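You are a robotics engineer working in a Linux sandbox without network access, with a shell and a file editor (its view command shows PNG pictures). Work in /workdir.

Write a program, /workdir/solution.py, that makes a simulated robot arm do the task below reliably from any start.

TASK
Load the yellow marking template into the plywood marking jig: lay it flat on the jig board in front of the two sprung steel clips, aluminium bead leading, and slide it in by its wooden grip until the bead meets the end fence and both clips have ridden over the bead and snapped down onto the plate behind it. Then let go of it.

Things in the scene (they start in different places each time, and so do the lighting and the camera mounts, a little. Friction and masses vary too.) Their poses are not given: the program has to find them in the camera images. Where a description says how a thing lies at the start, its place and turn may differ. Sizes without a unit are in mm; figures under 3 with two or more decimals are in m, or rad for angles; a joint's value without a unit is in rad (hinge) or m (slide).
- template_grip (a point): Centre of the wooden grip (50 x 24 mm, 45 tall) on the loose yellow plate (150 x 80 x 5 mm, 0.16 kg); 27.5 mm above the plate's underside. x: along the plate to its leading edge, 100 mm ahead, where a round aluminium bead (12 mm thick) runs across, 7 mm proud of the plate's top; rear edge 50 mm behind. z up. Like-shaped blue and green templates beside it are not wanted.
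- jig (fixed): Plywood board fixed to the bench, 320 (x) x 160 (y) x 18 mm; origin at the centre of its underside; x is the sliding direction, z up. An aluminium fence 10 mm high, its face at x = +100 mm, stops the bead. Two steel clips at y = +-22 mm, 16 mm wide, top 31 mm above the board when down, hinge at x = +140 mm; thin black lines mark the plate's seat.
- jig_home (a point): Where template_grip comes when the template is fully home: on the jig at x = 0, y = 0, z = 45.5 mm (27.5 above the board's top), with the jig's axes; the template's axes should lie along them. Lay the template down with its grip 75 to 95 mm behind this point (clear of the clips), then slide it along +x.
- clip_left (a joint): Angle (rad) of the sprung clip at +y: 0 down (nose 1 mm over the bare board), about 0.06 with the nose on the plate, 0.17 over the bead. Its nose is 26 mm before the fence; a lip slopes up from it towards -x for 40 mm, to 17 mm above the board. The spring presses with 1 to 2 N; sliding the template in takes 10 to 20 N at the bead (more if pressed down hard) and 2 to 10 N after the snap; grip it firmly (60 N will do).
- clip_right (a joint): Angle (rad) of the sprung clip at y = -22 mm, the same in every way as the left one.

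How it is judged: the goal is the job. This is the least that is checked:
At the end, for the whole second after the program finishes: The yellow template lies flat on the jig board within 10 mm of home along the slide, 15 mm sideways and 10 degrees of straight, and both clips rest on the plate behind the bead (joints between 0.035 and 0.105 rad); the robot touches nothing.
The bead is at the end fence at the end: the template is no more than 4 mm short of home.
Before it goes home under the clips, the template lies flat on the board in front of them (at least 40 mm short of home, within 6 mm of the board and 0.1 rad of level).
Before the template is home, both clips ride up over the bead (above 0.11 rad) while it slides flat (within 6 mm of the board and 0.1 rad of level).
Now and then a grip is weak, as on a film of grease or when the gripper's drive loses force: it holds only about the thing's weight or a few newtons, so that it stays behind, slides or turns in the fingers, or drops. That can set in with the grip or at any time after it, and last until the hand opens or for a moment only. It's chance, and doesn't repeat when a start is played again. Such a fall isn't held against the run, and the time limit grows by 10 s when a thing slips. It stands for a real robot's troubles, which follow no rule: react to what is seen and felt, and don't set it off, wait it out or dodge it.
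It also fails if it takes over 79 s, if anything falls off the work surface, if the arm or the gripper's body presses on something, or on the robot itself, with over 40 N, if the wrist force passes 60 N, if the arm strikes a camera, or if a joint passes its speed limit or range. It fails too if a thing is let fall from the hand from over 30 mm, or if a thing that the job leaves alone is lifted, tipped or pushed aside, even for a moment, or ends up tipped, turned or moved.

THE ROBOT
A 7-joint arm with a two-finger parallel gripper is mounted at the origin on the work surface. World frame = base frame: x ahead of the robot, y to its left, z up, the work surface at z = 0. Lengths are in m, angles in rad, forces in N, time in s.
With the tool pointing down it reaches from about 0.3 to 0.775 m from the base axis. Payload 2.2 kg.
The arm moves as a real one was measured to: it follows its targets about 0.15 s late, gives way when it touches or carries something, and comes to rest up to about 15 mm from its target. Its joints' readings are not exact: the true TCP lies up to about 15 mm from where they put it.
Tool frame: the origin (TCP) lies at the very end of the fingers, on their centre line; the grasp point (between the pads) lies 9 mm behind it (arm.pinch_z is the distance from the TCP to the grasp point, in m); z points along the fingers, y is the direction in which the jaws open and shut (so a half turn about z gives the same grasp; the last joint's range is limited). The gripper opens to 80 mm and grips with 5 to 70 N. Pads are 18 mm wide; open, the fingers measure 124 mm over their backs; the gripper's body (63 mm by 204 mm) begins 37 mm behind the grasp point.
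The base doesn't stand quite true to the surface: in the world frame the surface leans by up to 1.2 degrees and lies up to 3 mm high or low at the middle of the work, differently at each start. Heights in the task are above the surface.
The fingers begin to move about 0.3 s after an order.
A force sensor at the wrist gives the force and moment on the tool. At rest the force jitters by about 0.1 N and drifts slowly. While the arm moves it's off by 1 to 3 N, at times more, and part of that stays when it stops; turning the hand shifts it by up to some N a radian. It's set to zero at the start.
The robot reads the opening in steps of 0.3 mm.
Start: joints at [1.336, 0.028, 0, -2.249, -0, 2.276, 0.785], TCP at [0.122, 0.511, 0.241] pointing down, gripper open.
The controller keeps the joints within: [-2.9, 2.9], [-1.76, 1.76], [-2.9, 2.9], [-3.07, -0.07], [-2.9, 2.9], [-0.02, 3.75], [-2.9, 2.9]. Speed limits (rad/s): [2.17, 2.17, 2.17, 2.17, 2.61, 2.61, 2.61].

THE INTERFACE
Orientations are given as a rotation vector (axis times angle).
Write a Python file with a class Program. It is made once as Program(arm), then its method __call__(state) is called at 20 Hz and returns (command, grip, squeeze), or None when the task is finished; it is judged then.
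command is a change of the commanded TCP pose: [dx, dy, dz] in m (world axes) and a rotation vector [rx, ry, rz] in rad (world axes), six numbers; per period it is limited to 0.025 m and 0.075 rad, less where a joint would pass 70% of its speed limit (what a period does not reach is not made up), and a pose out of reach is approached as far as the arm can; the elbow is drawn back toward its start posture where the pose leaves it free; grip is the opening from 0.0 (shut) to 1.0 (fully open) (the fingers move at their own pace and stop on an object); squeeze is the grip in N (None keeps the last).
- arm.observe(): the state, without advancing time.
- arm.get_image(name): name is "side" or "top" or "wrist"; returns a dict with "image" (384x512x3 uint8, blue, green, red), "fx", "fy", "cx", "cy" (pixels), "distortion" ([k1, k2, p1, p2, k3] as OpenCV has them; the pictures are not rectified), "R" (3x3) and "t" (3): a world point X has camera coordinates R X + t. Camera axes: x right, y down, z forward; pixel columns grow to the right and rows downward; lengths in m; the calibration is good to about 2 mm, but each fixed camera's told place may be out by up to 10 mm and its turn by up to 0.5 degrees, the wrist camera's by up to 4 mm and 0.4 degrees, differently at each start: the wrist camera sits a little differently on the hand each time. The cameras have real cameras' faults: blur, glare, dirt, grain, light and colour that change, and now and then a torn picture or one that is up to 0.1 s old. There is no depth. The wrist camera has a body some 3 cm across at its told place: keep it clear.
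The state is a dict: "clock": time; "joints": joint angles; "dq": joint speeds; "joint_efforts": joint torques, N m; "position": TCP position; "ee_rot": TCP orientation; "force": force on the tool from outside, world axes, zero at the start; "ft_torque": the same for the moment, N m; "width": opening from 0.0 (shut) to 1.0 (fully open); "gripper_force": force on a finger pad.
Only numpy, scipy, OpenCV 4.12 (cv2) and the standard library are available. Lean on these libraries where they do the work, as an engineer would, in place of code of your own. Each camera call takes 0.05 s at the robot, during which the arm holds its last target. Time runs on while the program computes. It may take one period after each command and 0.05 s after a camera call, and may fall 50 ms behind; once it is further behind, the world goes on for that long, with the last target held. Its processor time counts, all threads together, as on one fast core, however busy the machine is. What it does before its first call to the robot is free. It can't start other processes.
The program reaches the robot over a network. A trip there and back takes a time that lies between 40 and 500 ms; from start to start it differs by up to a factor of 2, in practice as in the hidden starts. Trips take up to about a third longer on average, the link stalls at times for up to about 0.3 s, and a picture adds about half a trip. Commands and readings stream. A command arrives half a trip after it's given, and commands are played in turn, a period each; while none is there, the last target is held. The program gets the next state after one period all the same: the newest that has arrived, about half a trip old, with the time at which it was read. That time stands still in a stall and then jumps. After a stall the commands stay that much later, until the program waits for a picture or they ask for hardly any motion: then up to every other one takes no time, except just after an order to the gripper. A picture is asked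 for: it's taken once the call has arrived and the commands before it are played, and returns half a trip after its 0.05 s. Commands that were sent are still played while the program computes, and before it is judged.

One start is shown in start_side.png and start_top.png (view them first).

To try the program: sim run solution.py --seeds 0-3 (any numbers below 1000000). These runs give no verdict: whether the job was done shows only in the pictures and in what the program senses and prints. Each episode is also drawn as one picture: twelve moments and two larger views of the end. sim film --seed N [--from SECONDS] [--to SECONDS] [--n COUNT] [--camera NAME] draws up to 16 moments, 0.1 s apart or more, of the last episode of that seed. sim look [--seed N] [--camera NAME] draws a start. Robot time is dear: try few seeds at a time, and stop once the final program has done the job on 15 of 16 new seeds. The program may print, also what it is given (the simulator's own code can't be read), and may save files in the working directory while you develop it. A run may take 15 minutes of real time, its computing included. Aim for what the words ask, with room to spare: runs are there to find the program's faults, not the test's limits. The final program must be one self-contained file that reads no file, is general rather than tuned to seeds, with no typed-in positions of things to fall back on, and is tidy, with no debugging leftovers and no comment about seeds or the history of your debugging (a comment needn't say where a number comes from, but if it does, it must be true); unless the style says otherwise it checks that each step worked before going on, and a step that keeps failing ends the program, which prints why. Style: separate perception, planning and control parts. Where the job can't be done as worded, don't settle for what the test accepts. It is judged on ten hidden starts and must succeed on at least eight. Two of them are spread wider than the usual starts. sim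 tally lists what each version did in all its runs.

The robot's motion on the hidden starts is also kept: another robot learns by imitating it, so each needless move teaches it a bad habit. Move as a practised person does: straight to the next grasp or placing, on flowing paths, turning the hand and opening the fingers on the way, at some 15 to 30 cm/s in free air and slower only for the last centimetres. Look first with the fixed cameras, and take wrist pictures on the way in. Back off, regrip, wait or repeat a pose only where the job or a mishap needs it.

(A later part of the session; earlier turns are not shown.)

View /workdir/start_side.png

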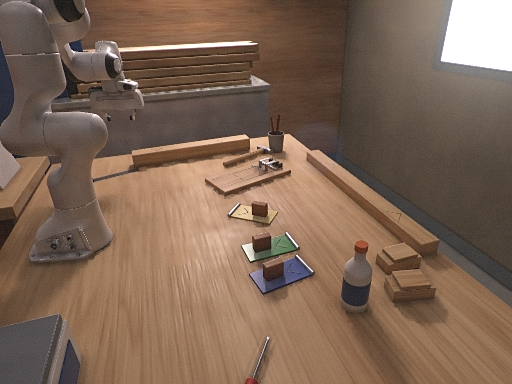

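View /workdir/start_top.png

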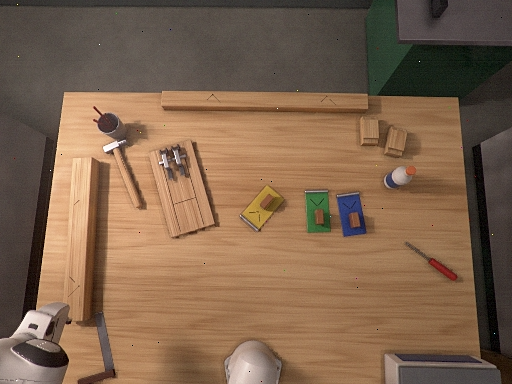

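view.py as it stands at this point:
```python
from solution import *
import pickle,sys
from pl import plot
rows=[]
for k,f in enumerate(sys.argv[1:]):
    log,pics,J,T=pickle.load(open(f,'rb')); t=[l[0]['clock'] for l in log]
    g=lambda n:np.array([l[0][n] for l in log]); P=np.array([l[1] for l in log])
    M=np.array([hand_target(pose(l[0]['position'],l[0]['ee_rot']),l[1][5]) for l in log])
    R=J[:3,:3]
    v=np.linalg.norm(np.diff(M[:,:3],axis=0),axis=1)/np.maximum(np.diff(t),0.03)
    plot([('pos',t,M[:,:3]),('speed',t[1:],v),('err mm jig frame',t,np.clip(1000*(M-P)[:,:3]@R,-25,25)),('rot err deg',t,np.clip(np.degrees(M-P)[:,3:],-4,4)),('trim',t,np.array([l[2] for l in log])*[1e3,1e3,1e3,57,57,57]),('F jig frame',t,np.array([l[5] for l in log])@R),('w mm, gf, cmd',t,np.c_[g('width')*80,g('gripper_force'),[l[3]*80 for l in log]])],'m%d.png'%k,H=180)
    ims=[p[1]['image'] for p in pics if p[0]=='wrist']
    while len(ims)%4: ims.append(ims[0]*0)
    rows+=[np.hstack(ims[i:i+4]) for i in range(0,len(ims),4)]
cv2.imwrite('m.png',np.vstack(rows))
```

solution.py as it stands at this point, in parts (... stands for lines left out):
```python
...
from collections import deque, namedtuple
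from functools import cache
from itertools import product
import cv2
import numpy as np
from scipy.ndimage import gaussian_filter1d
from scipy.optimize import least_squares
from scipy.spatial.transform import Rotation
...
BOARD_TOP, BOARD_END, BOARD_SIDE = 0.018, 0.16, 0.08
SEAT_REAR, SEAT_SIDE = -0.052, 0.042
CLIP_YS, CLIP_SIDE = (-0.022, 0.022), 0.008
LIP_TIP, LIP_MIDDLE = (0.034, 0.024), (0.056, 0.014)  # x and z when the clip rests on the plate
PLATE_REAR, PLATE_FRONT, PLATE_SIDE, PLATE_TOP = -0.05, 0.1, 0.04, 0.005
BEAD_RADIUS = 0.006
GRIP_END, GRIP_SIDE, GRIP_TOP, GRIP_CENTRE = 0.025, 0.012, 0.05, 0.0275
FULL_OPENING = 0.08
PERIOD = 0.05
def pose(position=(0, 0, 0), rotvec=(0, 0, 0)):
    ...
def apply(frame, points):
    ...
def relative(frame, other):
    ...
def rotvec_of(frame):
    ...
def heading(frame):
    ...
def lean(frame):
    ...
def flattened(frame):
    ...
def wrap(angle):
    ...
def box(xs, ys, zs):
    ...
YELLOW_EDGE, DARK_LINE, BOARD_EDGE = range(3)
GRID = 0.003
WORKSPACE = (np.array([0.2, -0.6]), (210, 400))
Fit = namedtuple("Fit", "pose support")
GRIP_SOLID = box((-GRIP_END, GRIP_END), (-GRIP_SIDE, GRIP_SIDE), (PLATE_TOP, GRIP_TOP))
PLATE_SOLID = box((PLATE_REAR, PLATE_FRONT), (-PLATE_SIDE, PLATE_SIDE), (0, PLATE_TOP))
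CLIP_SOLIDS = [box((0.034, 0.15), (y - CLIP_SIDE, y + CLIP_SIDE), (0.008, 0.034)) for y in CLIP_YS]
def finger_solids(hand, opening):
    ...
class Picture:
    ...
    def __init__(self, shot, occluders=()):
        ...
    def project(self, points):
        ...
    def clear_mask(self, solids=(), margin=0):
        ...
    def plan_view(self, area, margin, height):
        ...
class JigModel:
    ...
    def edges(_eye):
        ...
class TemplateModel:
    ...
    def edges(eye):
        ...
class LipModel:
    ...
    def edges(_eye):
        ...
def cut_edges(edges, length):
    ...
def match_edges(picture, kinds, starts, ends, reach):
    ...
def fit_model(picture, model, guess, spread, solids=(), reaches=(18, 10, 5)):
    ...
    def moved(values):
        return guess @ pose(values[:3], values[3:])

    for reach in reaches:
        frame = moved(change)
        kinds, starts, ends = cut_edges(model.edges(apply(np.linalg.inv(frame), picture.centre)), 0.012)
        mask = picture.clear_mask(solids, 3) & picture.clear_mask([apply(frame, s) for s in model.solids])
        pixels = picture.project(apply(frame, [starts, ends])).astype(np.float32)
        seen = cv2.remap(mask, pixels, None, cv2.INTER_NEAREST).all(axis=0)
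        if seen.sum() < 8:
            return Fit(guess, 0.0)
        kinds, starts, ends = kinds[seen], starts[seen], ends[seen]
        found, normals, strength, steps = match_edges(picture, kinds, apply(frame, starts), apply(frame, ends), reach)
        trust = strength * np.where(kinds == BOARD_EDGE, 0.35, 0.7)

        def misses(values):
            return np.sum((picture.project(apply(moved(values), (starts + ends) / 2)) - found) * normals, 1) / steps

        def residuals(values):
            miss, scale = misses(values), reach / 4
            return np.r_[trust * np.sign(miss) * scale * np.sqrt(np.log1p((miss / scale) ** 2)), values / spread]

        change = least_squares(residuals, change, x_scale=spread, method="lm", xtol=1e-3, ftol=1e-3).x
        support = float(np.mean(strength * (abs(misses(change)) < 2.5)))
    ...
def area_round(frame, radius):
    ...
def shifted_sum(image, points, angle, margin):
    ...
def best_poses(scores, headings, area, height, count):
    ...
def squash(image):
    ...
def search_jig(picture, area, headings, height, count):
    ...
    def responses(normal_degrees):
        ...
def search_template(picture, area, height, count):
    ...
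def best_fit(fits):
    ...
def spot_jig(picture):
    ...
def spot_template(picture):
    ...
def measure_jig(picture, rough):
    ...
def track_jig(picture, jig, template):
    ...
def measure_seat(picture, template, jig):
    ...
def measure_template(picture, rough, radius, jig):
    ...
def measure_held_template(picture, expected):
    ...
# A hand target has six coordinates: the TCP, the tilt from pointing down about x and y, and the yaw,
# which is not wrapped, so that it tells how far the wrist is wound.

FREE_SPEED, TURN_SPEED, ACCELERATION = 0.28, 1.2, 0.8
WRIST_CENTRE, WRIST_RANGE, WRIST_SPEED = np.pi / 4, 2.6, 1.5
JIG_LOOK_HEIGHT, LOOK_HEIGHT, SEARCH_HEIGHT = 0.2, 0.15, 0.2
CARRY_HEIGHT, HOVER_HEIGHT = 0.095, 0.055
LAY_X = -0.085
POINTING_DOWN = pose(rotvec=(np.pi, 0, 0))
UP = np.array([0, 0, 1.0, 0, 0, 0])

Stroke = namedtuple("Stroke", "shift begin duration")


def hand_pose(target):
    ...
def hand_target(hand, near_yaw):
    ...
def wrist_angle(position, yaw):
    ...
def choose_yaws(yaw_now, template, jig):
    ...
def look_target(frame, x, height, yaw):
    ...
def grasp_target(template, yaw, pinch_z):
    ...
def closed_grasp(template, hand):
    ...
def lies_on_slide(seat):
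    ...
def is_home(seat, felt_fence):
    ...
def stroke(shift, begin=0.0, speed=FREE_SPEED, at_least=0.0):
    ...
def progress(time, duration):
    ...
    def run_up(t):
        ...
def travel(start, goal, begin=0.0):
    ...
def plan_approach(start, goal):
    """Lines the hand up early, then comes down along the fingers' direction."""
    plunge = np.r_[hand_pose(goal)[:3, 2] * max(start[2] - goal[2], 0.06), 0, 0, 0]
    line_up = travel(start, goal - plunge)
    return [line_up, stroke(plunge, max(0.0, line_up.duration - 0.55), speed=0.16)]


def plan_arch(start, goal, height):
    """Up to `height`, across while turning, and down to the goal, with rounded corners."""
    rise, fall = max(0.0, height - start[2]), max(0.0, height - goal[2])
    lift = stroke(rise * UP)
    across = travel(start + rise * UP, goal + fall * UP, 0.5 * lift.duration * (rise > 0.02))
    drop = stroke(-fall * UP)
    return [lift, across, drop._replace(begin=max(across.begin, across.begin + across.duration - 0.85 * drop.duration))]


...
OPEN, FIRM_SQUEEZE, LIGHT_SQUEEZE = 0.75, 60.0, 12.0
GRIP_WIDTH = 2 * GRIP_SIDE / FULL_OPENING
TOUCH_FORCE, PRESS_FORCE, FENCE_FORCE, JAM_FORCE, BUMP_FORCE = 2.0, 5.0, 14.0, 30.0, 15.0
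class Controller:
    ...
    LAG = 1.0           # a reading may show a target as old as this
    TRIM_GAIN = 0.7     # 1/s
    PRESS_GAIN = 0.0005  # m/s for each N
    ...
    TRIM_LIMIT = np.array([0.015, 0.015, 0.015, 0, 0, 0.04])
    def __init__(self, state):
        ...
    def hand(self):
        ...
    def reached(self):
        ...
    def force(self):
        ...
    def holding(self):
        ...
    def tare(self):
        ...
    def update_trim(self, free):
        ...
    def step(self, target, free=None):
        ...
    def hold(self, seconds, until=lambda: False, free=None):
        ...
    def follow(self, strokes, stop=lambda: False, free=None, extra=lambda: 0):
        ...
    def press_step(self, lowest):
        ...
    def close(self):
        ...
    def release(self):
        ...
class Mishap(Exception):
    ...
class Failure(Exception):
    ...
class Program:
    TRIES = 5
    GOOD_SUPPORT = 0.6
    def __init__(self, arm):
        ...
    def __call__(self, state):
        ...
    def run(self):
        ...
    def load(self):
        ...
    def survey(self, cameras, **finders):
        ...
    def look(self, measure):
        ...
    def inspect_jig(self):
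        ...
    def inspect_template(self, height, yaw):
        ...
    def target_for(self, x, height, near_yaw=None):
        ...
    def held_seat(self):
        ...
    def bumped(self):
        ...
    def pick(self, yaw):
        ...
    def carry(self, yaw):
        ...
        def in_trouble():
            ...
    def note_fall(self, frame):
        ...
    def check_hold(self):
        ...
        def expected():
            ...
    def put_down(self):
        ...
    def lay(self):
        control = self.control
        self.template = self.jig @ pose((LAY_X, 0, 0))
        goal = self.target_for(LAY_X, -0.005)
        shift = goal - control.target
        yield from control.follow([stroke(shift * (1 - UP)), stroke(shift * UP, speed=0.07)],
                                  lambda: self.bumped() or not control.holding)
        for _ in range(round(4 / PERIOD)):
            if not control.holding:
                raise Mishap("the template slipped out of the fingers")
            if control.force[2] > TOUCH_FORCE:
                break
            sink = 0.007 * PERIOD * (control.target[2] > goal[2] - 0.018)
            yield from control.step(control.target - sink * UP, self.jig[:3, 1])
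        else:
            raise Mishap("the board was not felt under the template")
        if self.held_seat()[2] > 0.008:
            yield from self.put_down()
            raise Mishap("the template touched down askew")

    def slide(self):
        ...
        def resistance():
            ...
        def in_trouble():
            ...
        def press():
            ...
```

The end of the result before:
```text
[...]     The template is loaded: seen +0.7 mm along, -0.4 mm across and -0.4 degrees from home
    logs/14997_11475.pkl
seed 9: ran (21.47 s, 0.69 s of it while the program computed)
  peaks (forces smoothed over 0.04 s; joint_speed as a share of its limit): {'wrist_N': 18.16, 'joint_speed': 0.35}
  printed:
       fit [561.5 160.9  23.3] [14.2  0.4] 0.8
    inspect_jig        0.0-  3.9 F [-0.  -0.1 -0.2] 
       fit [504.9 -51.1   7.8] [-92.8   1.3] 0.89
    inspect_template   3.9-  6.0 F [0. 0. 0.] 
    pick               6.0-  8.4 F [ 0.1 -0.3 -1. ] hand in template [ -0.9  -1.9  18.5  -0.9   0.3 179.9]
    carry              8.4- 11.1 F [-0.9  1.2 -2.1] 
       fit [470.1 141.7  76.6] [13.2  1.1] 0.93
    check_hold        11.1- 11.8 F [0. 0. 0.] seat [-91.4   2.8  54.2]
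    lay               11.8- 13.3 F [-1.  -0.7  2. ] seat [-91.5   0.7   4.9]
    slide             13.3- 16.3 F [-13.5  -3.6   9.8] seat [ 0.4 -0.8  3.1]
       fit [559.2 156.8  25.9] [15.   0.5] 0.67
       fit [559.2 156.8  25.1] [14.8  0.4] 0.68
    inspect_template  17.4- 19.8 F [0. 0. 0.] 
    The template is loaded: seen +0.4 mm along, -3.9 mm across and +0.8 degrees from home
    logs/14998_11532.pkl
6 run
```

```bash
cd /workdir; python3 view.py logs/14998_11532.pkl logs/14997_11475.pkl; python3 ov.py logs/14998_11532.pkl logs/14975_10712.pkl logs/14970_10710.pkl logs/14971_10713.pkl; cat > ends.py <<'E'
import cv2,numpy as np,sys
ims=[]
for f in sys.argv[1:]:
    i=cv2.imread(f)[675:1125,170:470].copy(); cv2.putText(i,f[10:-4],(5,20),0,.6,(0,0,255),2); ims.append(i)
while len(ims)%6: ims.append(ims[0]*0)
cv2.imwrite('e.png',np.vstack([np.hstack(ims[i:i+6]) for i in range(0,len(ims),6)]))
E
python3 ends.py $(ls -t pics/film_* | head -6)
```

View /workdir/m.png

View /workdir/m0.png

View /workdir/e.png

```text
logs/14998_11532.pkl
 jig [561.5 160.9  23.3] h14.2 tilt [ 0.4 -0.2] 0.8
 held [-0.9  2.7 -1.1] h-0.2 tilt [-1.1  0.1] 0.93  jig [-2.3  1.3 -1.5] h0.0 tilt [-0.  0.]
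 end jig [-3.   0.5 -0.4] h-0.2 tilt [0. 0.]  seat [-0.3 -3.9  3. ] h1.0 tilt [-0.1  0.7]
logs/14975_10712.pkl
 jig [528.5 203.3  34.4] h0.3 tilt [ 0.  -0.1] 0.71
 held [ 1.4 -1.6 -2.3] h-0.7 tilt [-0.9 -0. ] 0.88  jig [0. 0. 0.] h-0.0 tilt [0. 0.]
 end jig [-3.4 -0.2 -3.2] h0.0 tilt [ 0.1 -0. ]  seat [ 3.8 -1.1  3.5] h-0.0 tilt [0.4 0.1]
logs/14970_10710.pkl
 jig [618.2 180.   28.3] h-3.0 tilt [-0.1  0. ] 0.76
 held [-3.6  1.1 -3. ] h-0.3 tilt [-1.9  0.1] 0.93  jig [-4.1 -0.8 -5.1] h0.0 tilt [-0.1  0. ]
 end jig [-0.7 -1.3 -3. ] h0.4 tilt [-0.1 -0. ]  seat [-4.  -0.3  4. ] h-0.2 tilt [0.1 0.5]
logs/14971_10713.pkl
 jig [547. 224.  29.] h-4.7 tilt [-0.2 -0. ] 0.76
 held [-0.5 -0.2 -3.2] h-0.3 tilt [-0.2  0.2] 0.94  jig [-0.9  3.9 -0.8] h0.6 tilt [-0. -0.]
 end jig [1.9 2.8 1.9] h0.1 tilt [-0.1  0. ]  seat [-0.1  0.5  2.2] h-0.3 tilt [-0.4 -0.1]
```

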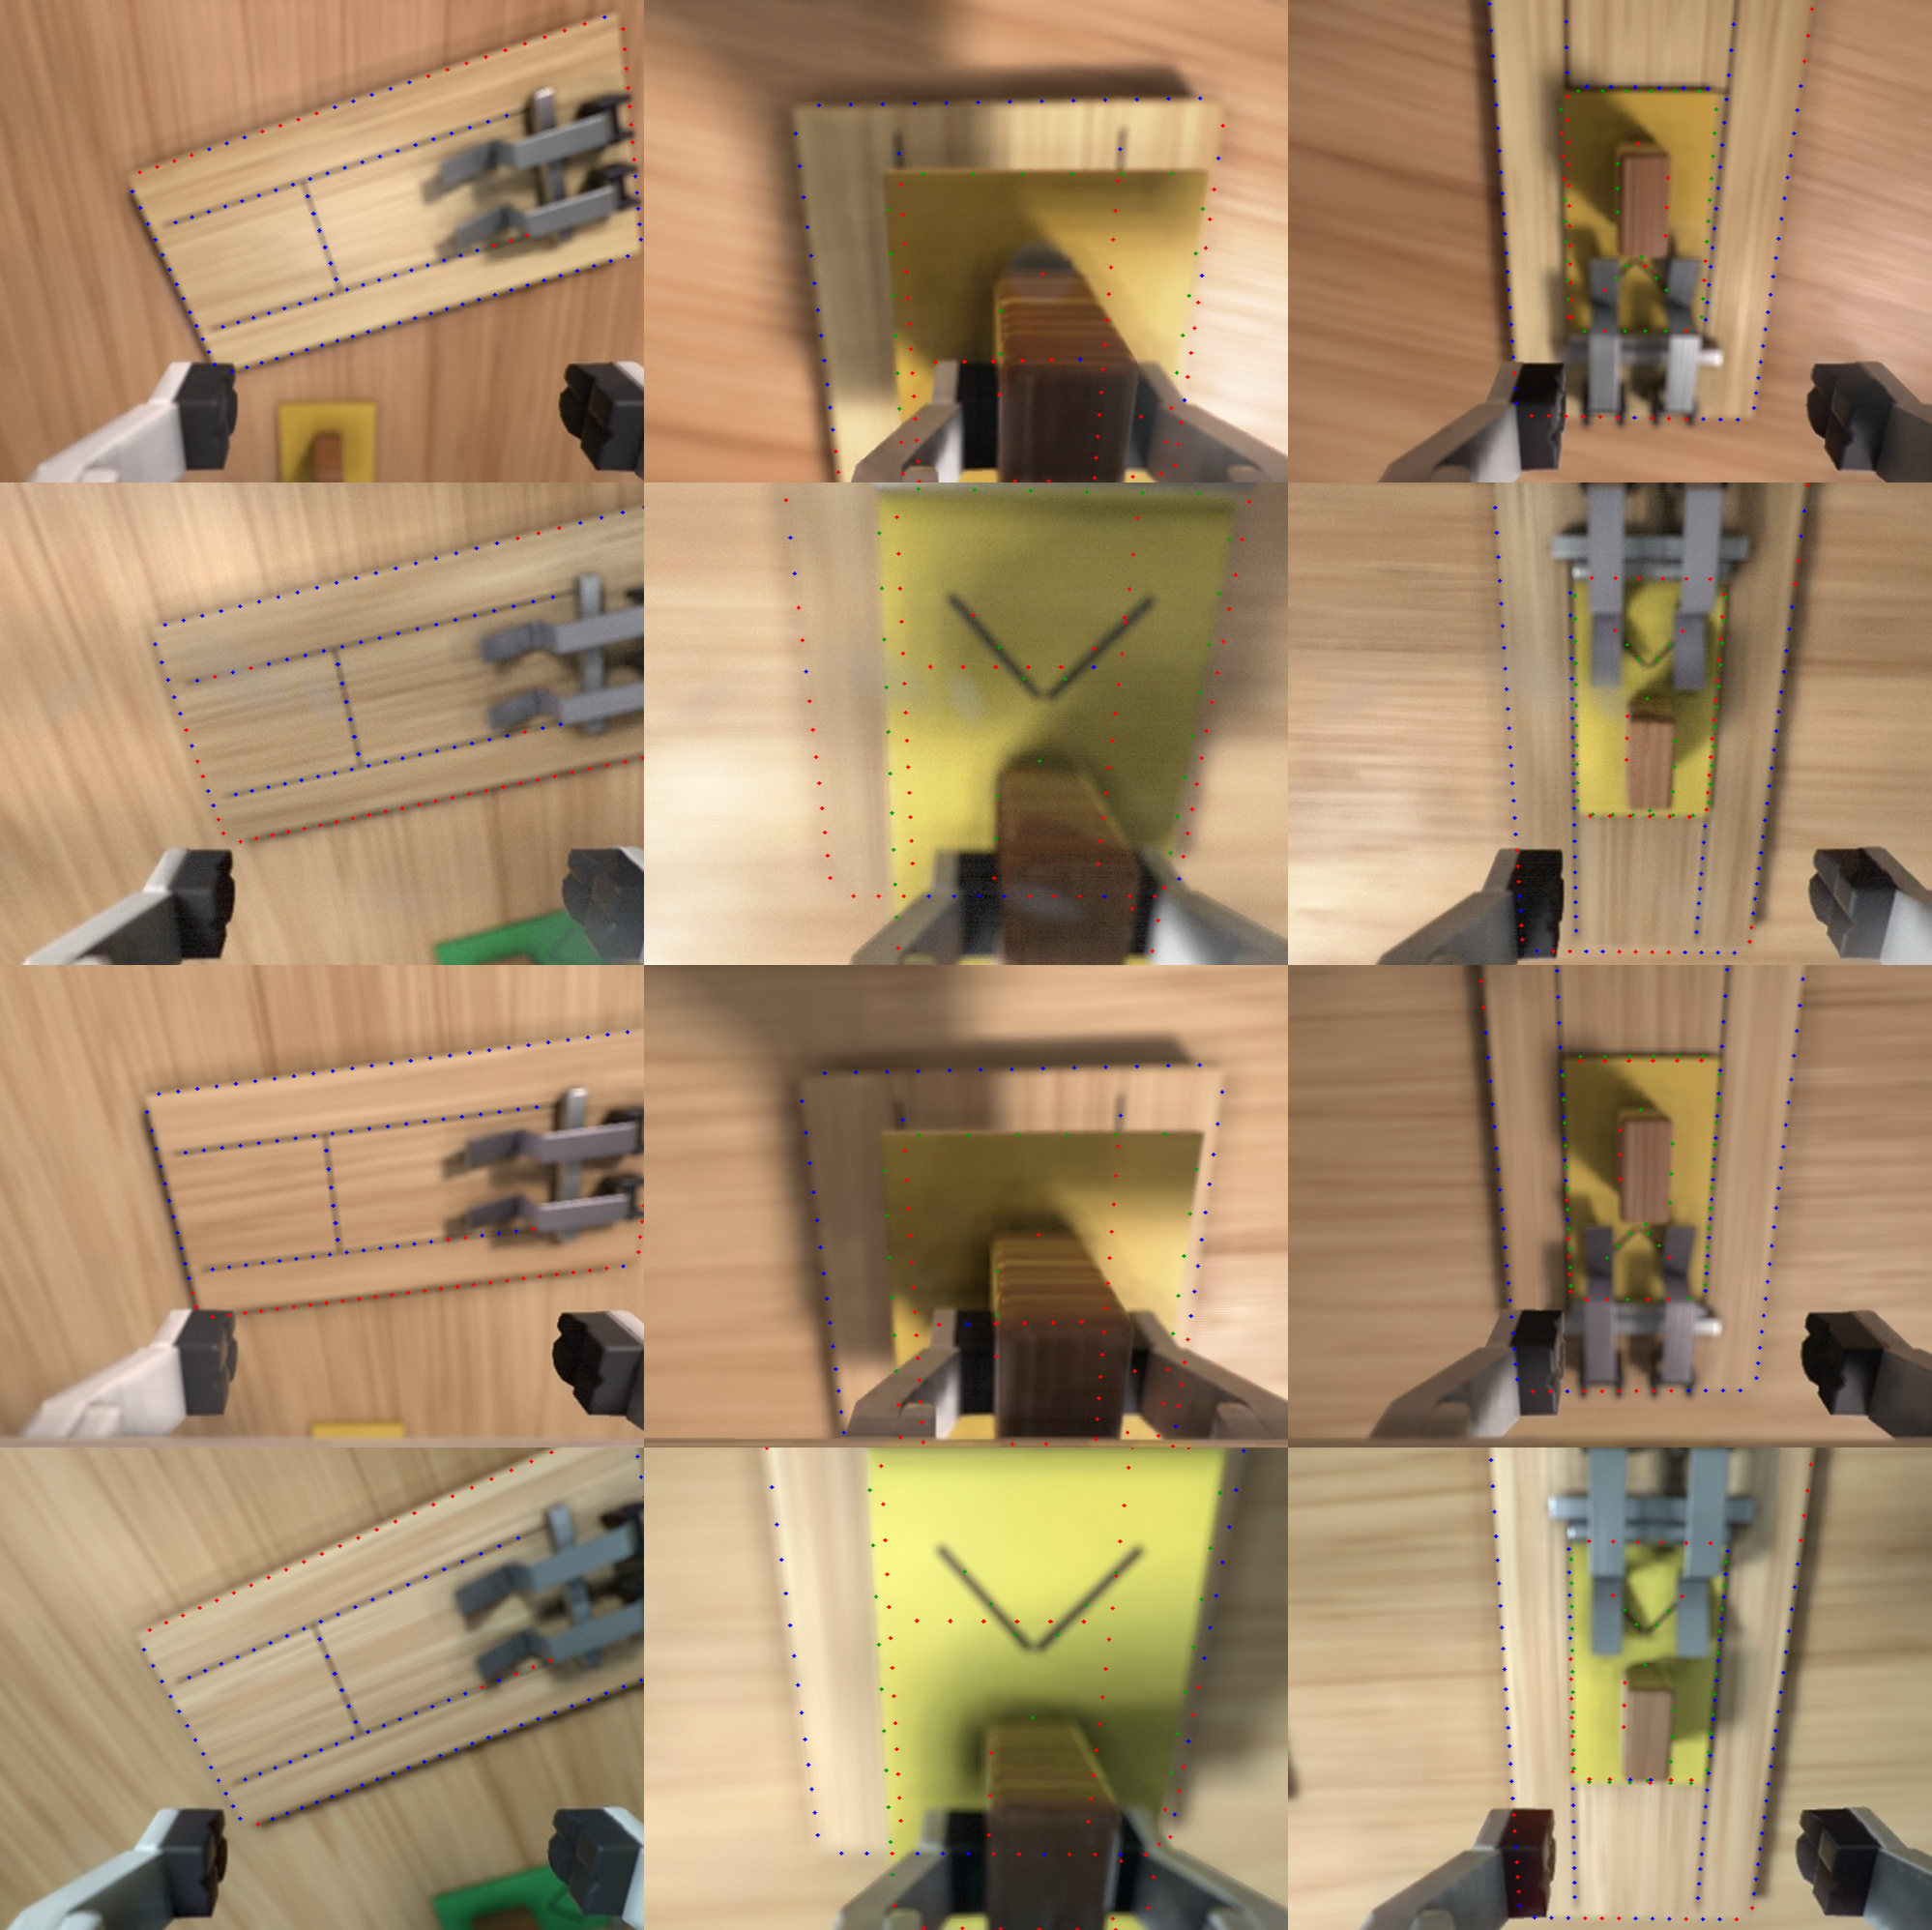

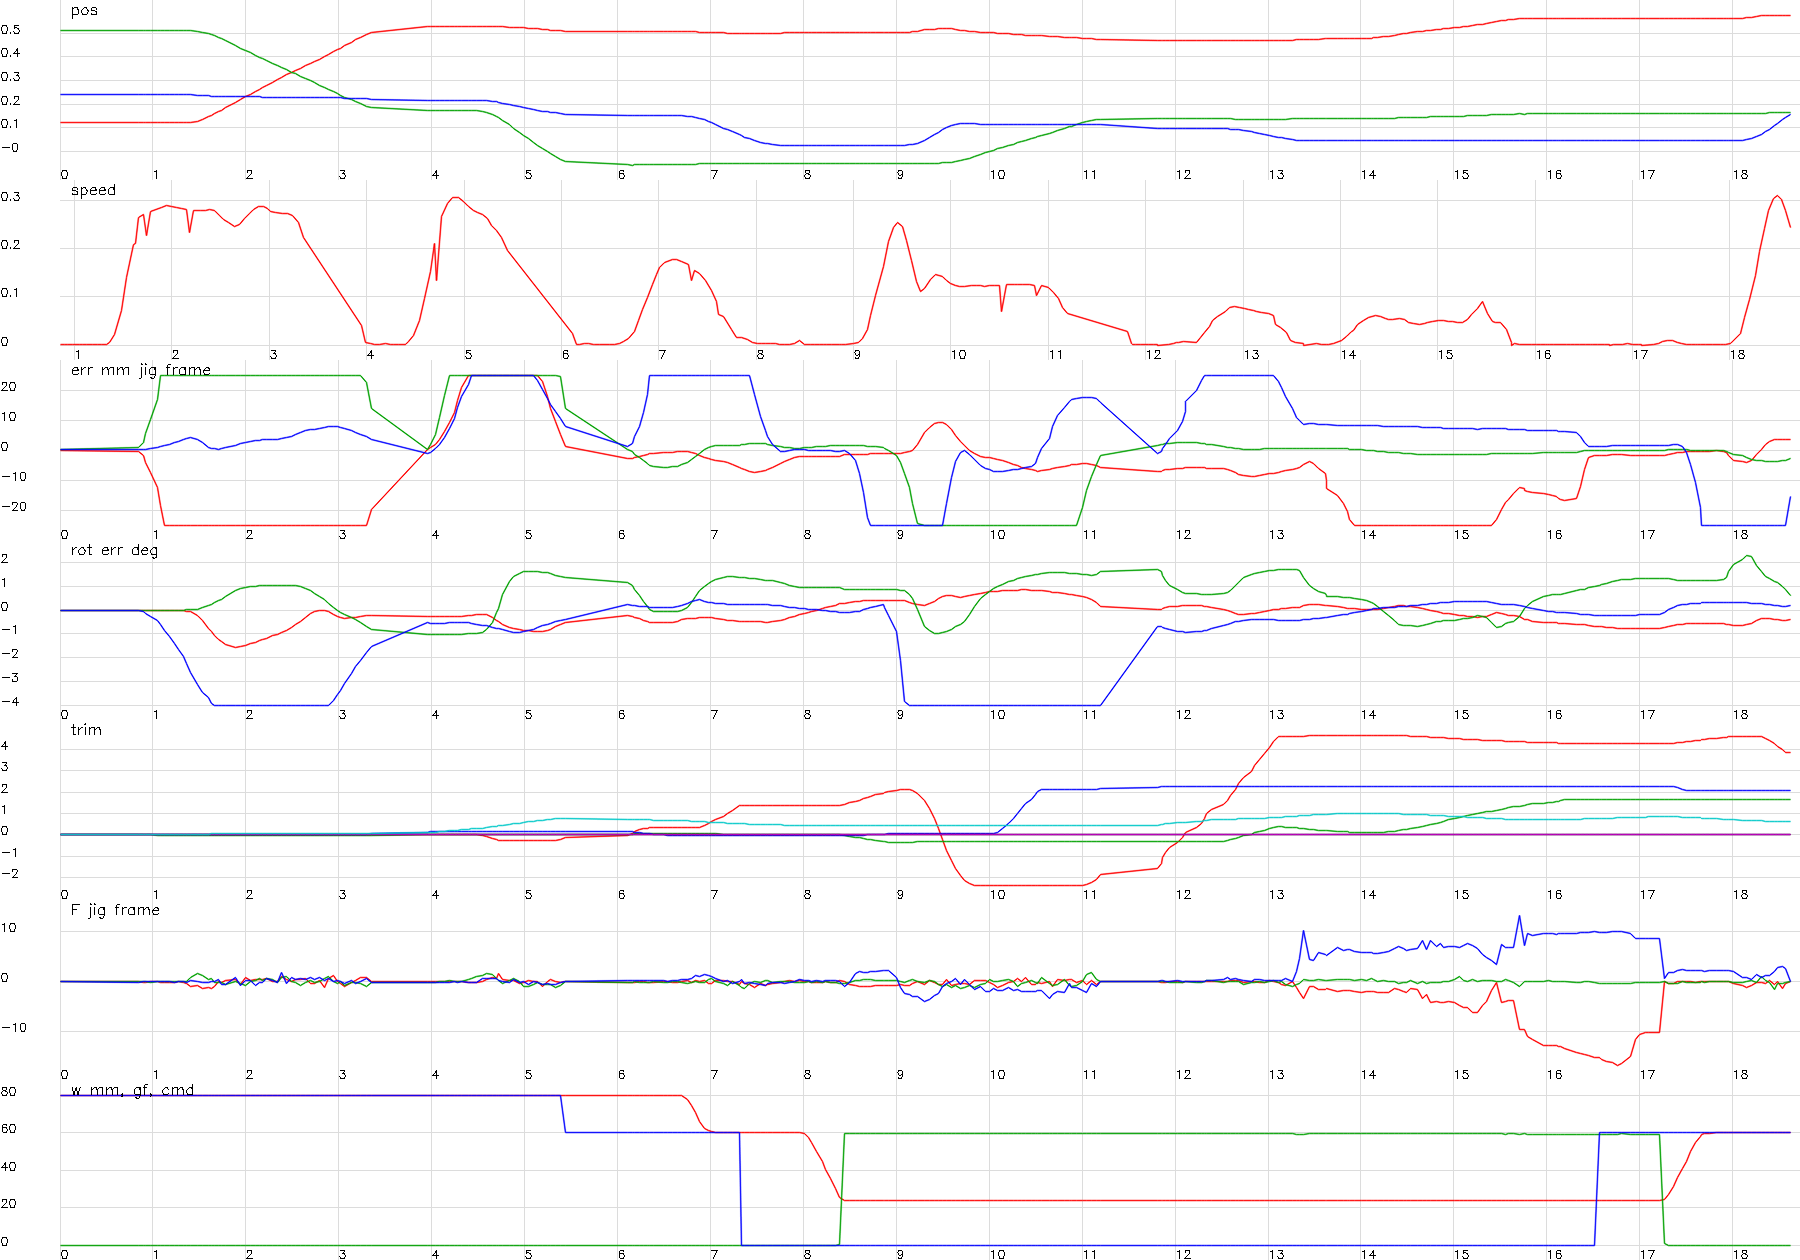

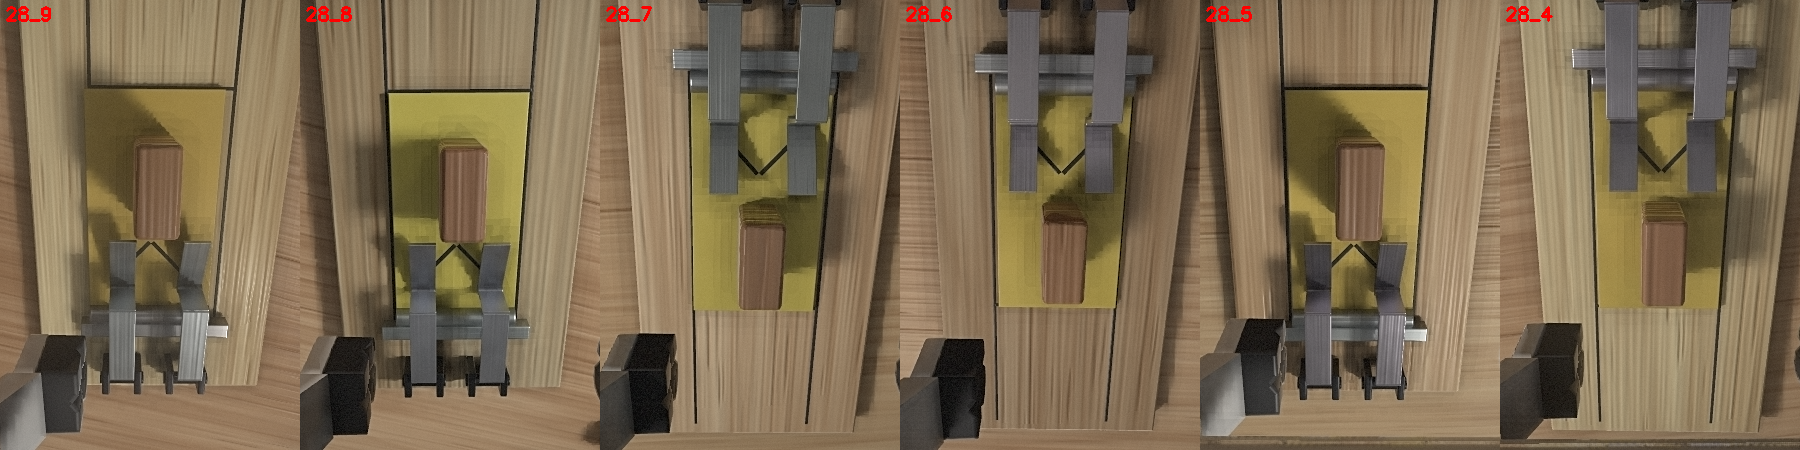

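```bash
cd /workdir; python3 - <<'E'
s=open('solution.py').read()
def rep(a,b):
    global s
    assert s.count(a)==1,(s.count(a),a); s=s.replace(a,b)
rep("LAY_X = -0.085","LAY_X = -0.081  # the arm comes down some 4 mm short of its target")
rep('''        shift = goal - control.target
        yield from control.follow([stroke(shift * (1 - UP)), stroke(shift * UP, speed=0.07)],
                                  lambda: self.bumped() or not control.holding)
''','''        yield from control.follow(plan_landing(control.target, goal), lambda: self.bumped() or not control.holding)
''')
rep('''def plan_arch(''','''def plan_landing(start, goal):
    """Lines up while coming down, with the last centimetres slow."""
    slow = stroke(-0.02 * UP, 0.3, speed=0.025)
    return [stroke(goal - start - slow.shift), slow]


def plan_arch(''')
rep("if self.held_seat()[2] > 0.008:","if self.held_seat()[2] > 0.01:")
open('solution.py','w').write(s)
E
cat solution.py wrap.txt - > dev2.py <<'E'
_P=Program
class Program(_P):
    def slide(s):
        c=s.control; ahead, across = np.r_[s.jig[:3, 0], 0, 0, 0], s.jig[:3, 1]
        shift = s.target_for(-0.06, 0) - c.target + np.r_[0, 0, 0, 0.01 * across[:2], 0]; sunk=np.zeros(6)
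        yield from c.follow([stroke(shift*(1-UP),speed=0.05)],free=across,extra=lambda:np.add(sunk,c.press_step(-1),out=sunk))
        out=[]
        for k in range(2):
            f,_=yield from s.look(lambda p:measure_held_template(p,c.hand@np.linalg.inv(s.grasp))); out.append(f.pose)
            print('   F',c.force.round(1),'believed',(1000*s.held_seat()).round(1),np.degrees(relative(s.jig,c.hand@np.linalg.inv(s.grasp))[:2,2]).round(1))
            if k==0:
                yield from c.follow([Stroke(np.r_[(c.reached-c.target)[:3],0,0,0]*0.6,0,0.3)],free=np.zeros(3))
                c.grip=GRIP_WIDTH+0.04; yield from c.hold(1.5,free=np.zeros(3))
        d=relative(out[1],out[0]); print('HELD vs FLAT',(1000*d[:3,3]).round(1),'nose-down deg',np.degrees(d[0,2]).round(1),'roll',np.degrees(d[1,2]).round(1))
        raise Failure('test over')
E
sim run dev2.py --seeds 5,9,10,11 | grep -v drawn
```

```text
seed 5: ran (20.02 s, 0.57 s of it while the program computed)
  peaks (forces smoothed over 0.04 s; joint_speed as a share of its limit): {'wrist_N': 6.49, 'joint_speed': 0.29}
  printed:
       fit [618.2 180.   28.3] [-3.   0.1] 0.76
    inspect_jig        0.0-  4.3 F [ 0.2 -0.1  0.3] 
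       fit [546.3 -80.4   4.5] [-100.4    1.1] 0.94
    inspect_template   4.3-  6.7 F [0. 0. 0.] 
    pick               6.7-  9.2 F [-0.4  0.4  0.3] hand in template [-5.00e-01 -2.00e+00  1.81e+01 -9.00e-01  1.00e-01  1.80e+02]
    carry              9.2- 11.7 F [-0.4 -0.3 -1.1] 
       fit [525.1 185.3  79.7] [-3.9  0.5] 0.94
    check_hold        11.7- 12.6 F [0. 0. 0.] seat [-89.2   1.3  56.6]
    lay               12.6- 14.2 F [-1.2  0.1  3.8] seat [-84.4  -2.6   4.8]
       fit [560.7 184.1  27.1] [-1.7  0.9] 0.88
       F [-2.2 -0.4  7.6] believed [-56.    1.9   1.8] [-0.5 -0.1]
       fit [561.9 184.1  26.5] [-2.1  0.9] 0.91
       F [ 0.2 -0.2  1.7] believed [-53.8   2.8  -0.8] [-0.1 -0.2]
    HELD vs FLAT [-1.2 -0.1  0.6] nose-down deg -0.0 roll 0.1
    slide             14.2- 18.5 F [ 0.2 -0.2  1.7] seat [-53.8   2.8  -0.8]
    Giving up: test over
    logs/15087_15327.pkl
seed 9: ran (19.53 s, 0.86 s of it while the program computed)
  peaks (forces smoothed over 0.04 s; joint_speed as a share of its limit): {'wrist_N': 7.01, 'joint_speed': 0.35}
  printed:
       fit [561.7 161.3  25.8] [14.2  0.2] 0.94
    inspect_jig        0.0-  4.2 F [-0.  -0.1 -0.1] 
       fit [504.9 -50.8   8.2] [-92.8   1.1] 0.9
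    inspect_template   4.2-  6.4 F [0. 0. 0.] 
    pick               6.4-  8.9 F [ 0.5 -0.1 -1. ] hand in template [ -0.9  -1.9  18.5  -0.9   0.3 179.9]
    carry              8.9- 11.5 F [-0.3 -0.5 -0.7] 
       fit [473.4 142.9  77.9] [13.4  0.8] 0.93
    check_hold        11.5- 12.1 F [0. 0. 0.] seat [-87.7   2.8  55.4]
    lay               12.1- 13.9 F [-0.8 -0.4  2.2] seat [-85.2  -0.    3.6]
       fit [503.  146.1  23.7] [15.2  1.5] 0.82
       F [-2.1 -0.9  8.5] believed [-57.6  -1.5   1.3] [-0.   0.3]
       fit [505.6 145.8  23.9] [15.8  1. ] 0.74
       F [ 0.  -0.3  2.2] believed [-55.1  -1.7   0. ] [0.1 0.1]
    HELD vs FLAT [-2.4  1.  -0.2] nose-down deg 2.5 roll 0.2
    slide             13.9- 18.1 F [ 0.  -0.3  2.2] seat [-55.1  -1.7   0. ]
    Giving up: test over
    logs/15087_15328.pkl
seed 10: ran (23.03 s, 0.72 s of it while the program computed)
  peaks (forces smoothed over 0.04 s; joint_speed as a share of its limit): {'wrist_N': 4.17, 'joint_speed': 0.4}
  printed:
       fit [600.8 250.6  27.4] [-7.4  0.3] 0.82
    inspect_jig        0.0-  4.5 F [-0.  -0.3 -0. ] 
       fit [ 472.  -264.6    7.5] [39.   0.8] 0.9
    inspect_template   4.5-  8.2 F [0. 0. 0.] 
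    pick               8.2- 10.9 F [-0.5  0.1  1.6] hand in template [-2.6  2.8 18.5  0.8  0.1  0.3]
    carry             10.9- 13.8 F [ 0.  -0.6 -1.8] 
       fit [521.7 261.4  76.8] [-8.7  1.1] 0.95
    check_hold        13.8- 14.8 F [0. 0. 0.] seat [-79.9  -2.8  50.4]
    lay               14.8- 16.7 F [-0.8 -0.2  2.1] seat [-85.2  -3.2   2.2]
       fit [546.2 264.2  27.9] [-6.6  1. ] 0.95
       F [-1.5 -1.1  5.2] believed [-57.3   1.9  -2. ] [-0.9 -0.2]
       fit [548.3 265.1  28.1] [-6.4  0.9] 0.95
       F [-0.  -0.2  1.3] believed [-55.1   2.7  -3. ] [-0.7 -0.3]
    HELD vs FLAT [-2.  -1.1 -0.2] nose-down deg -0.2 roll 0.2
    slide             16.7- 21.4 F [-0.  -0.2  1.3] seat [-55.1   2.7  -3. ]
    Giving up: test over
    logs/15090_15330.pkl
seed 11: ran (21.79 s, 0.5 s of it while the program computed)
  peaks (forces smoothed over 0.04 s; joint_speed as a share of its limit): {'wrist_N': 3.63, 'joint_speed': 0.62}
  printed:
       fit [497.  217.5  17.9] [-12.    0.5] 0.88
    inspect_jig        0.0-  3.7 F [-0.3  0.1  0.2] 
       fit [ 516.4 -290.5    6.2] [125.    0.6] 0.9
    inspect_template   3.7-  7.0 F [0. 0. 0.] 
    pick               7.0-  9.6 F [-0.4 -0.2  0.9] hand in template [ 3.4  0.5 17.7  0.3 -1.3  0.6]
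    carry              9.6- 12.9 F [-0.2  0.3 -2.1] 
       fit [410.3 230.6  72.7] [-11.7   0.6] 0.88
    check_hold        12.9- 13.7 F [0. 0. 0.] seat [-87.   -7.   55.1]
    lay               13.7- 15.8 F [-0.3 -0.4  2.1] seat [-82.1  -1.3   1.7]
       fit [440.6 236.6  19.5] [-12.3   0.5] 0.88
       F [-1.3 -0.1  5. ] believed [-59.    3.8  -1.4] [-0.2 -0.4]
       fit [442.4 237.5  19.5] [-12.6   0.4] 0.73
       F [0.1 0.1 1.9] believed [-57.3   5.1  -1. ] [-0.4 -0.5]
    HELD vs FLAT [-1.5 -1.3  0.1] nose-down deg -0.1 roll 0.2
    slide             15.8- 20.2 F [0.1 0.1 1.9] seat [-57.3   5.1  -1. ]
    Giving up: test over
    logs/15087_15329.pkl
4 run
```

```bash
cd /workdir; sed -i 's/(abs(misses(change)) < 2.5)/(abs(misses(change)) < 0.65 * reach)/' solution.py
python3 - <<'E'
import pickle,glob,numpy as np
for f in sorted(glob.glob('/workdir/logs/*.pkl')+glob.glob('/workdir/old/*.pkl')):
    log=pickle.load(open(f,'rb'))[0]; g=[l[0]['gripper_force'] for l in log if l[4] in('carry','lay','check_hold')]; print(round(min(g)),end=' ')
E
cat > inj.txt <<'E'
_P=Program
class Program(_P):
    n=0; done=False
    def inject(s,r):
        c,g,q=r
        if s.phase==PH and not s.done:
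            s.n+=1
            if s.n>N0 and g==0:
                if MODE=='open' and s.n<N0+N1: g=0.36
                if MODE=='weak' and s.n<N0+N1: q=5.0
        if s.n and g>0.5: s.done=True
        if MODE=='weak' and s.n>N0 and not s.done and N1>500: q=5.0
        return c,g,q
E
mk(){ (cat solution.py wrap.txt; echo "$2"; cat inj.txt) > $1; }
mk i1.py "PH,MODE,N0,N1='carry','open',22,6"; mk i2.py "PH,MODE,N0,N1='carry','open',0,14"; mk i3.py "PH,MODE,N0,N1='carry','weak',0,999"; mk i4.py "PH,MODE,N0,N1='slide','open',8,30"
sim run i1.py --seeds 12,13 & sim run i2.py --seeds 14 > o2.txt & sim run i3.py --seeds 15 > o3.txt; wait; sim run i4.py --seeds 16; cat o2.txt o3.txt
```

```text
60 59 59 60 59 59 59 59 60 59 60 60 60 60 seed 12: ran (27.28 s, 0.69 s of it while the program computed)
  peaks (forces smoothed over 0.04 s; joint_speed as a share of its limit): {'wrist_N': 19.19, 'joint_speed': 0.48}
  printed:
       fit [587.7 243.7  28. ] [-6.9  0.5] 0.97
    inspect_jig        0.0-  4.3 F [-0.2 -0.  -0.1] 
       fit [529.   50.7  13.8] [-40.1   1.5] 1.0
    inspect_template   4.3-  6.6 F [0. 0. 0.] 
    pick               6.6-  9.2 F [-0.3  0.1 -0.3] hand in template [  -3.3   -2.8   19.    -0.7    1.  -179.1]
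    carry              9.2- 11.0 F [-0.6  1.2 -1.8] 
       fit [502.7 258.9  82.4] [-4.6  1.2] 0.46
       fit [503.  258.9  82.8] [-4.6  1.3] 0.46
    check_hold        11.0- 12.7 F [-0.2  0.2  0.2] seat [-85.2   0.6  54.3]
    Mishap: the template slipped out of the fingers
       fit [495.4 243.5  27.1] [-1.8  1.4] 0.94
    inspect_template  13.9- 15.9 F [0. 0. 0.] 
    The template is not loaded yet: seen -91.9 mm along, -8.8 mm across and +4.7 degrees from home
    pick              15.9- 18.9 F [-0.1  0.1  1.1] hand in template [-5.00e+00 -5.00e-01  2.01e+01 -1.00e-01  1.30e+00 -1.80e+02]
    slide             18.9- 22.3 F [-14.    2.2   7.5] seat [-1.4  3.8  1.5]
       fit [586.  242.7  30.8] [-6.2  1.1] 0.89
    inspect_template  23.6- 25.6 F [0. 0. 0.] 
    The template is loaded: seen +0.9 mm along, -0.3 mm across and +0.5 degrees from home
    logs/15140_18378.pkl
seed 13: ran (24.93 s, 0.77 s of it while the program computed)
  peaks (forces smoothed over 0.04 s; joint_speed as a share of its limit): {'wrist_N': 18.79, 'joint_speed': 0.33}
  printed:
       fit [589.6 140.4  27.5] [-3.9  0.2] 1.0
    inspect_jig        0.0-  4.2 F [ 0.1  0.5 -0.4] 
       fit [531.4 -59.3  10.9] [5.5 0.6] 0.94
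    inspect_template   4.2-  6.3 F [0. 0. 0.] 
    pick               6.3-  8.8 F [-0.3 -0.2  0.6] hand in template [-3.3  1.5 18.5  0.1  0.7 -0.5]
    carry              8.8- 10.6 F [-0.1 -0.4 -1.2] 
       fit [501.  146.4  75.6] [-6.3  0.7] 0.15
       fit [501.2 146.   74.3] [-5.4  1.4] 0.13
    check_hold        10.6- 11.9 F [ 0.2 -0.1 -0.1] seat [-87.9   0.1  55.1]
    Mishap: the template slipped out of the fingers
       fit [503.8 130.1  28.2] [11.5  0.6] 0.94
    inspect_template  12.9- 14.8 F [0. 0. 0.] 
    The template is not loaded yet: seen -85.9 mm along, -13.8 mm across and +15.2 degrees from home
    pick              14.8- 17.6 F [-0.2  0.5  0.8] hand in template [-1.5 -0.1 19.4  0.2  0.6 -1. ]
    slide             17.6- 20.1 F [-14.7   1.1   7.1] seat [-4.6  4.4  0.3]
       fit [588.3 139.6  29. ] [-1.5  0.4] 0.88
    inspect_template  21.2- 23.4 F [0. 0. 0.] 
    The template is loaded: seen -0.2 mm along, -0.2 mm across and +2.3 degrees from home
    logs/15137_18381.pkl
seed 12 drawn, picture: /workdir/pics/film_35_12.png
seed 13 drawn, picture: /workdir/pics/film_35_13.png
2 run
seed 16: ran (30.82 s, 0.57 s of it while the program computed)
  peaks (forces smoothed over 0.04 s; joint_speed as a share of its limit): {'wrist_N': 19.41, 'joint_speed': 0.56}
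  printed:
       fit [581.9 178.   28. ] [-1.   0.3] 1.0
    inspect_jig        0.0-  4.2 F [0.1 0.2 0.1] 
       fit [511.2 -15.   14.1] [-17.2   1.6] 0.98
    inspect_template   4.2-  6.5 F [0. 0. 0.] 
    pick               6.5-  9.2 F [-0.2  0.2  0. ] hand in template [  -2.6   -0.8   18.3   -0.3    1.3 -179. ]
    carry              9.2- 10.9 F [-0.2  1.1 -0.4] 
       fit [493.7 179.6  77.6] [-1.   0.8] 1.0
    check_hold        10.9- 12.0 F [0. 0. 0.] seat [-88.   -1.7  51.5]
    lay               12.0- 13.7 F [-0.9 -0.2  3.8] seat [-85.2  -1.    6.6]
    slide             13.7- 16.3 F [ 0.1 -0.3  1.3] seat [10.3  0.6 -3.5]
    Mishap: the grip slid in the fingers
       fit [524.4 178.6  31.5] [-2.3  0.9] 1.0
    inspect_template  17.6- 20.0 F [0. 0. 0.] 
    The template is not loaded yet: seen -58.2 mm along, +0.5 mm across and -1.4 degrees from home
    pick              20.0- 23.0 F [-0.3 -0.   0.7] hand in template [  -3.3   -0.8   19.7    0.4    1.4 -179.9]
    slide             23.0- 25.9 F [-14.5  -1.1   7.4] seat [-1.  -0.3  0.8]
       fit [581.  173.4  29.2] [-0.5  0.4] 0.88
    inspect_template  27.1- 29.2 F [0. 0. 0.] 
    The template is loaded: seen +0.2 mm along, -5.6 mm across and +0.3 degrees from home
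    logs/15190_21794.pkl
seed 16 drawn, picture: /workdir/pics/film_37_16.png
1 run
seed 14: ran (30.13 s, 1.17 s of it while the program computed)
  peaks (forces smoothed over 0.04 s; joint_speed as a share of its limit): {'wrist_N': 20.95, 'joint_speed': 0.45}
  printed:
       fit [468.8 154.2  21.8] [-8.7  0.3] 1.0
    inspect_jig        0.0-  4.0 F [0.  0.3 0.1] 
       fit [ 386.4 -307.5    9.2] [-54.3   1.1] 1.0
    inspect_template   4.0-  7.1 F [0. 0. 0.] 
    pick               7.1-  9.6 F [ 0.4 -0.2 -0. ] hand in template [  -0.2    0.9   16.8   -0.2    1.4 -179.4]
    carry              9.6- 11.3 F [ 0.9 -0.7  1. ] 
    Mishap: the template slipped out of the fingers
       fit [ 388.9 -309.3   10.3] [-53.7   1.2] 0.94
    inspect_template  12.4- 15.0 F [0. 0. 0.] 
    The template is not loaded yet: seen -8.8 mm along, -470.2 mm across and -45.0 degrees from home
    pick              15.0- 18.2 F [-0.1  0.3 -0. ] hand in template [-1.80e+00 -1.00e-01  1.87e+01 -7.00e-01  1.10e+00 -1.79e+02]
    carry             18.2- 20.9 F [ 0.6 -0.2 -2.7] 
       fit [378.8 165.   72.1] [-9.3  2.6] 0.95
    check_hold        20.9- 21.7 F [0. 0. 0.] seat [-89.7  -4.6  54.6]
    lay               21.7- 23.3 F [-1.7 -0.1  5.1] seat [-83.5  -1.1   6. ]
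    slide             23.3- 25.8 F [-15.6   1.3  13.1] seat [-2.6  1.1  5.2]
       fit [467.9 155.5  25. ] [-8.5  1.3] 0.97
    inspect_template  26.8- 28.6 F [0. 0. 0.] 
    The template is loaded: seen +0.6 mm along, -0.3 mm across and -0.0 degrees from home
    logs/15141_18376.pkl
seed 14 drawn, picture: /workdir/pics/film_34_14.png
1 run
seed 15: ran (29.12 s, 0.87 s of it while the program computed)
  peaks (forces smoothed over 0.04 s; joint_speed as a share of its limit): {'wrist_N': 18.66, 'joint_speed': 0.41}
  printed:
       fit [637.9 131.1  27.9] [-11.4   0.3] 0.91
    inspect_jig        0.0-  4.4 F [-0.2 -0.   0.1] 
       fit [ 584.8 -114.7    9.5] [-47.1   0.3] 0.96
    inspect_template   4.4-  6.6 F [0. 0. 0.] 
    pick               6.6-  9.4 F [-0.2 -0.2  0.7] hand in template [  -2.    -0.7   18.2   -0.3    1.2 -179. ]
    carry              9.4- 10.8 F [ 0.7 -2.   1.8] 
    Mishap: the template slipped out of the fingers
       fit [ 587.3 -119.8    9.8] [-46.8   0.7] 0.97
    inspect_template  12.0- 14.5 F [0. 0. 0.] 
    The template is not loaded yet: seen -0.3 mm along, -256.0 mm across and -35.5 degrees from home
    pick              14.5- 17.6 F [-1.7  1.2  4.5] hand in template [  -1.7   -0.8   20.2   -1.     0.7 -178.9]
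    carry             17.6- 19.6 F [-0.5  0.8 -1.8] 
       fit [548.  146.7  76. ] [-12.7   0.3] 0.94
    check_hold        19.6- 20.3 F [0. 0. 0.] seat [-91.3  -3.1  49.8]
    lay               20.3- 22.0 F [-1.3 -0.1  3.5] seat [-84.8  -2.4   4.6]
    slide             22.0- 24.6 F [-14.2   1.6  11.1] seat [-1.5  1.2  4.5]
       fit [638.  129.6  31.6] [-11.2   1. ] 0.88
    inspect_template  25.7- 27.6 F [0. 0. 0.] 
    The template is loaded: seen +0.8 mm along, -0.9 mm across and -0.0 degrees from home
    logs/15151_18387.pkl
seed 15 drawn, picture: /workdir/pics/film_36_15.png
1 run
```

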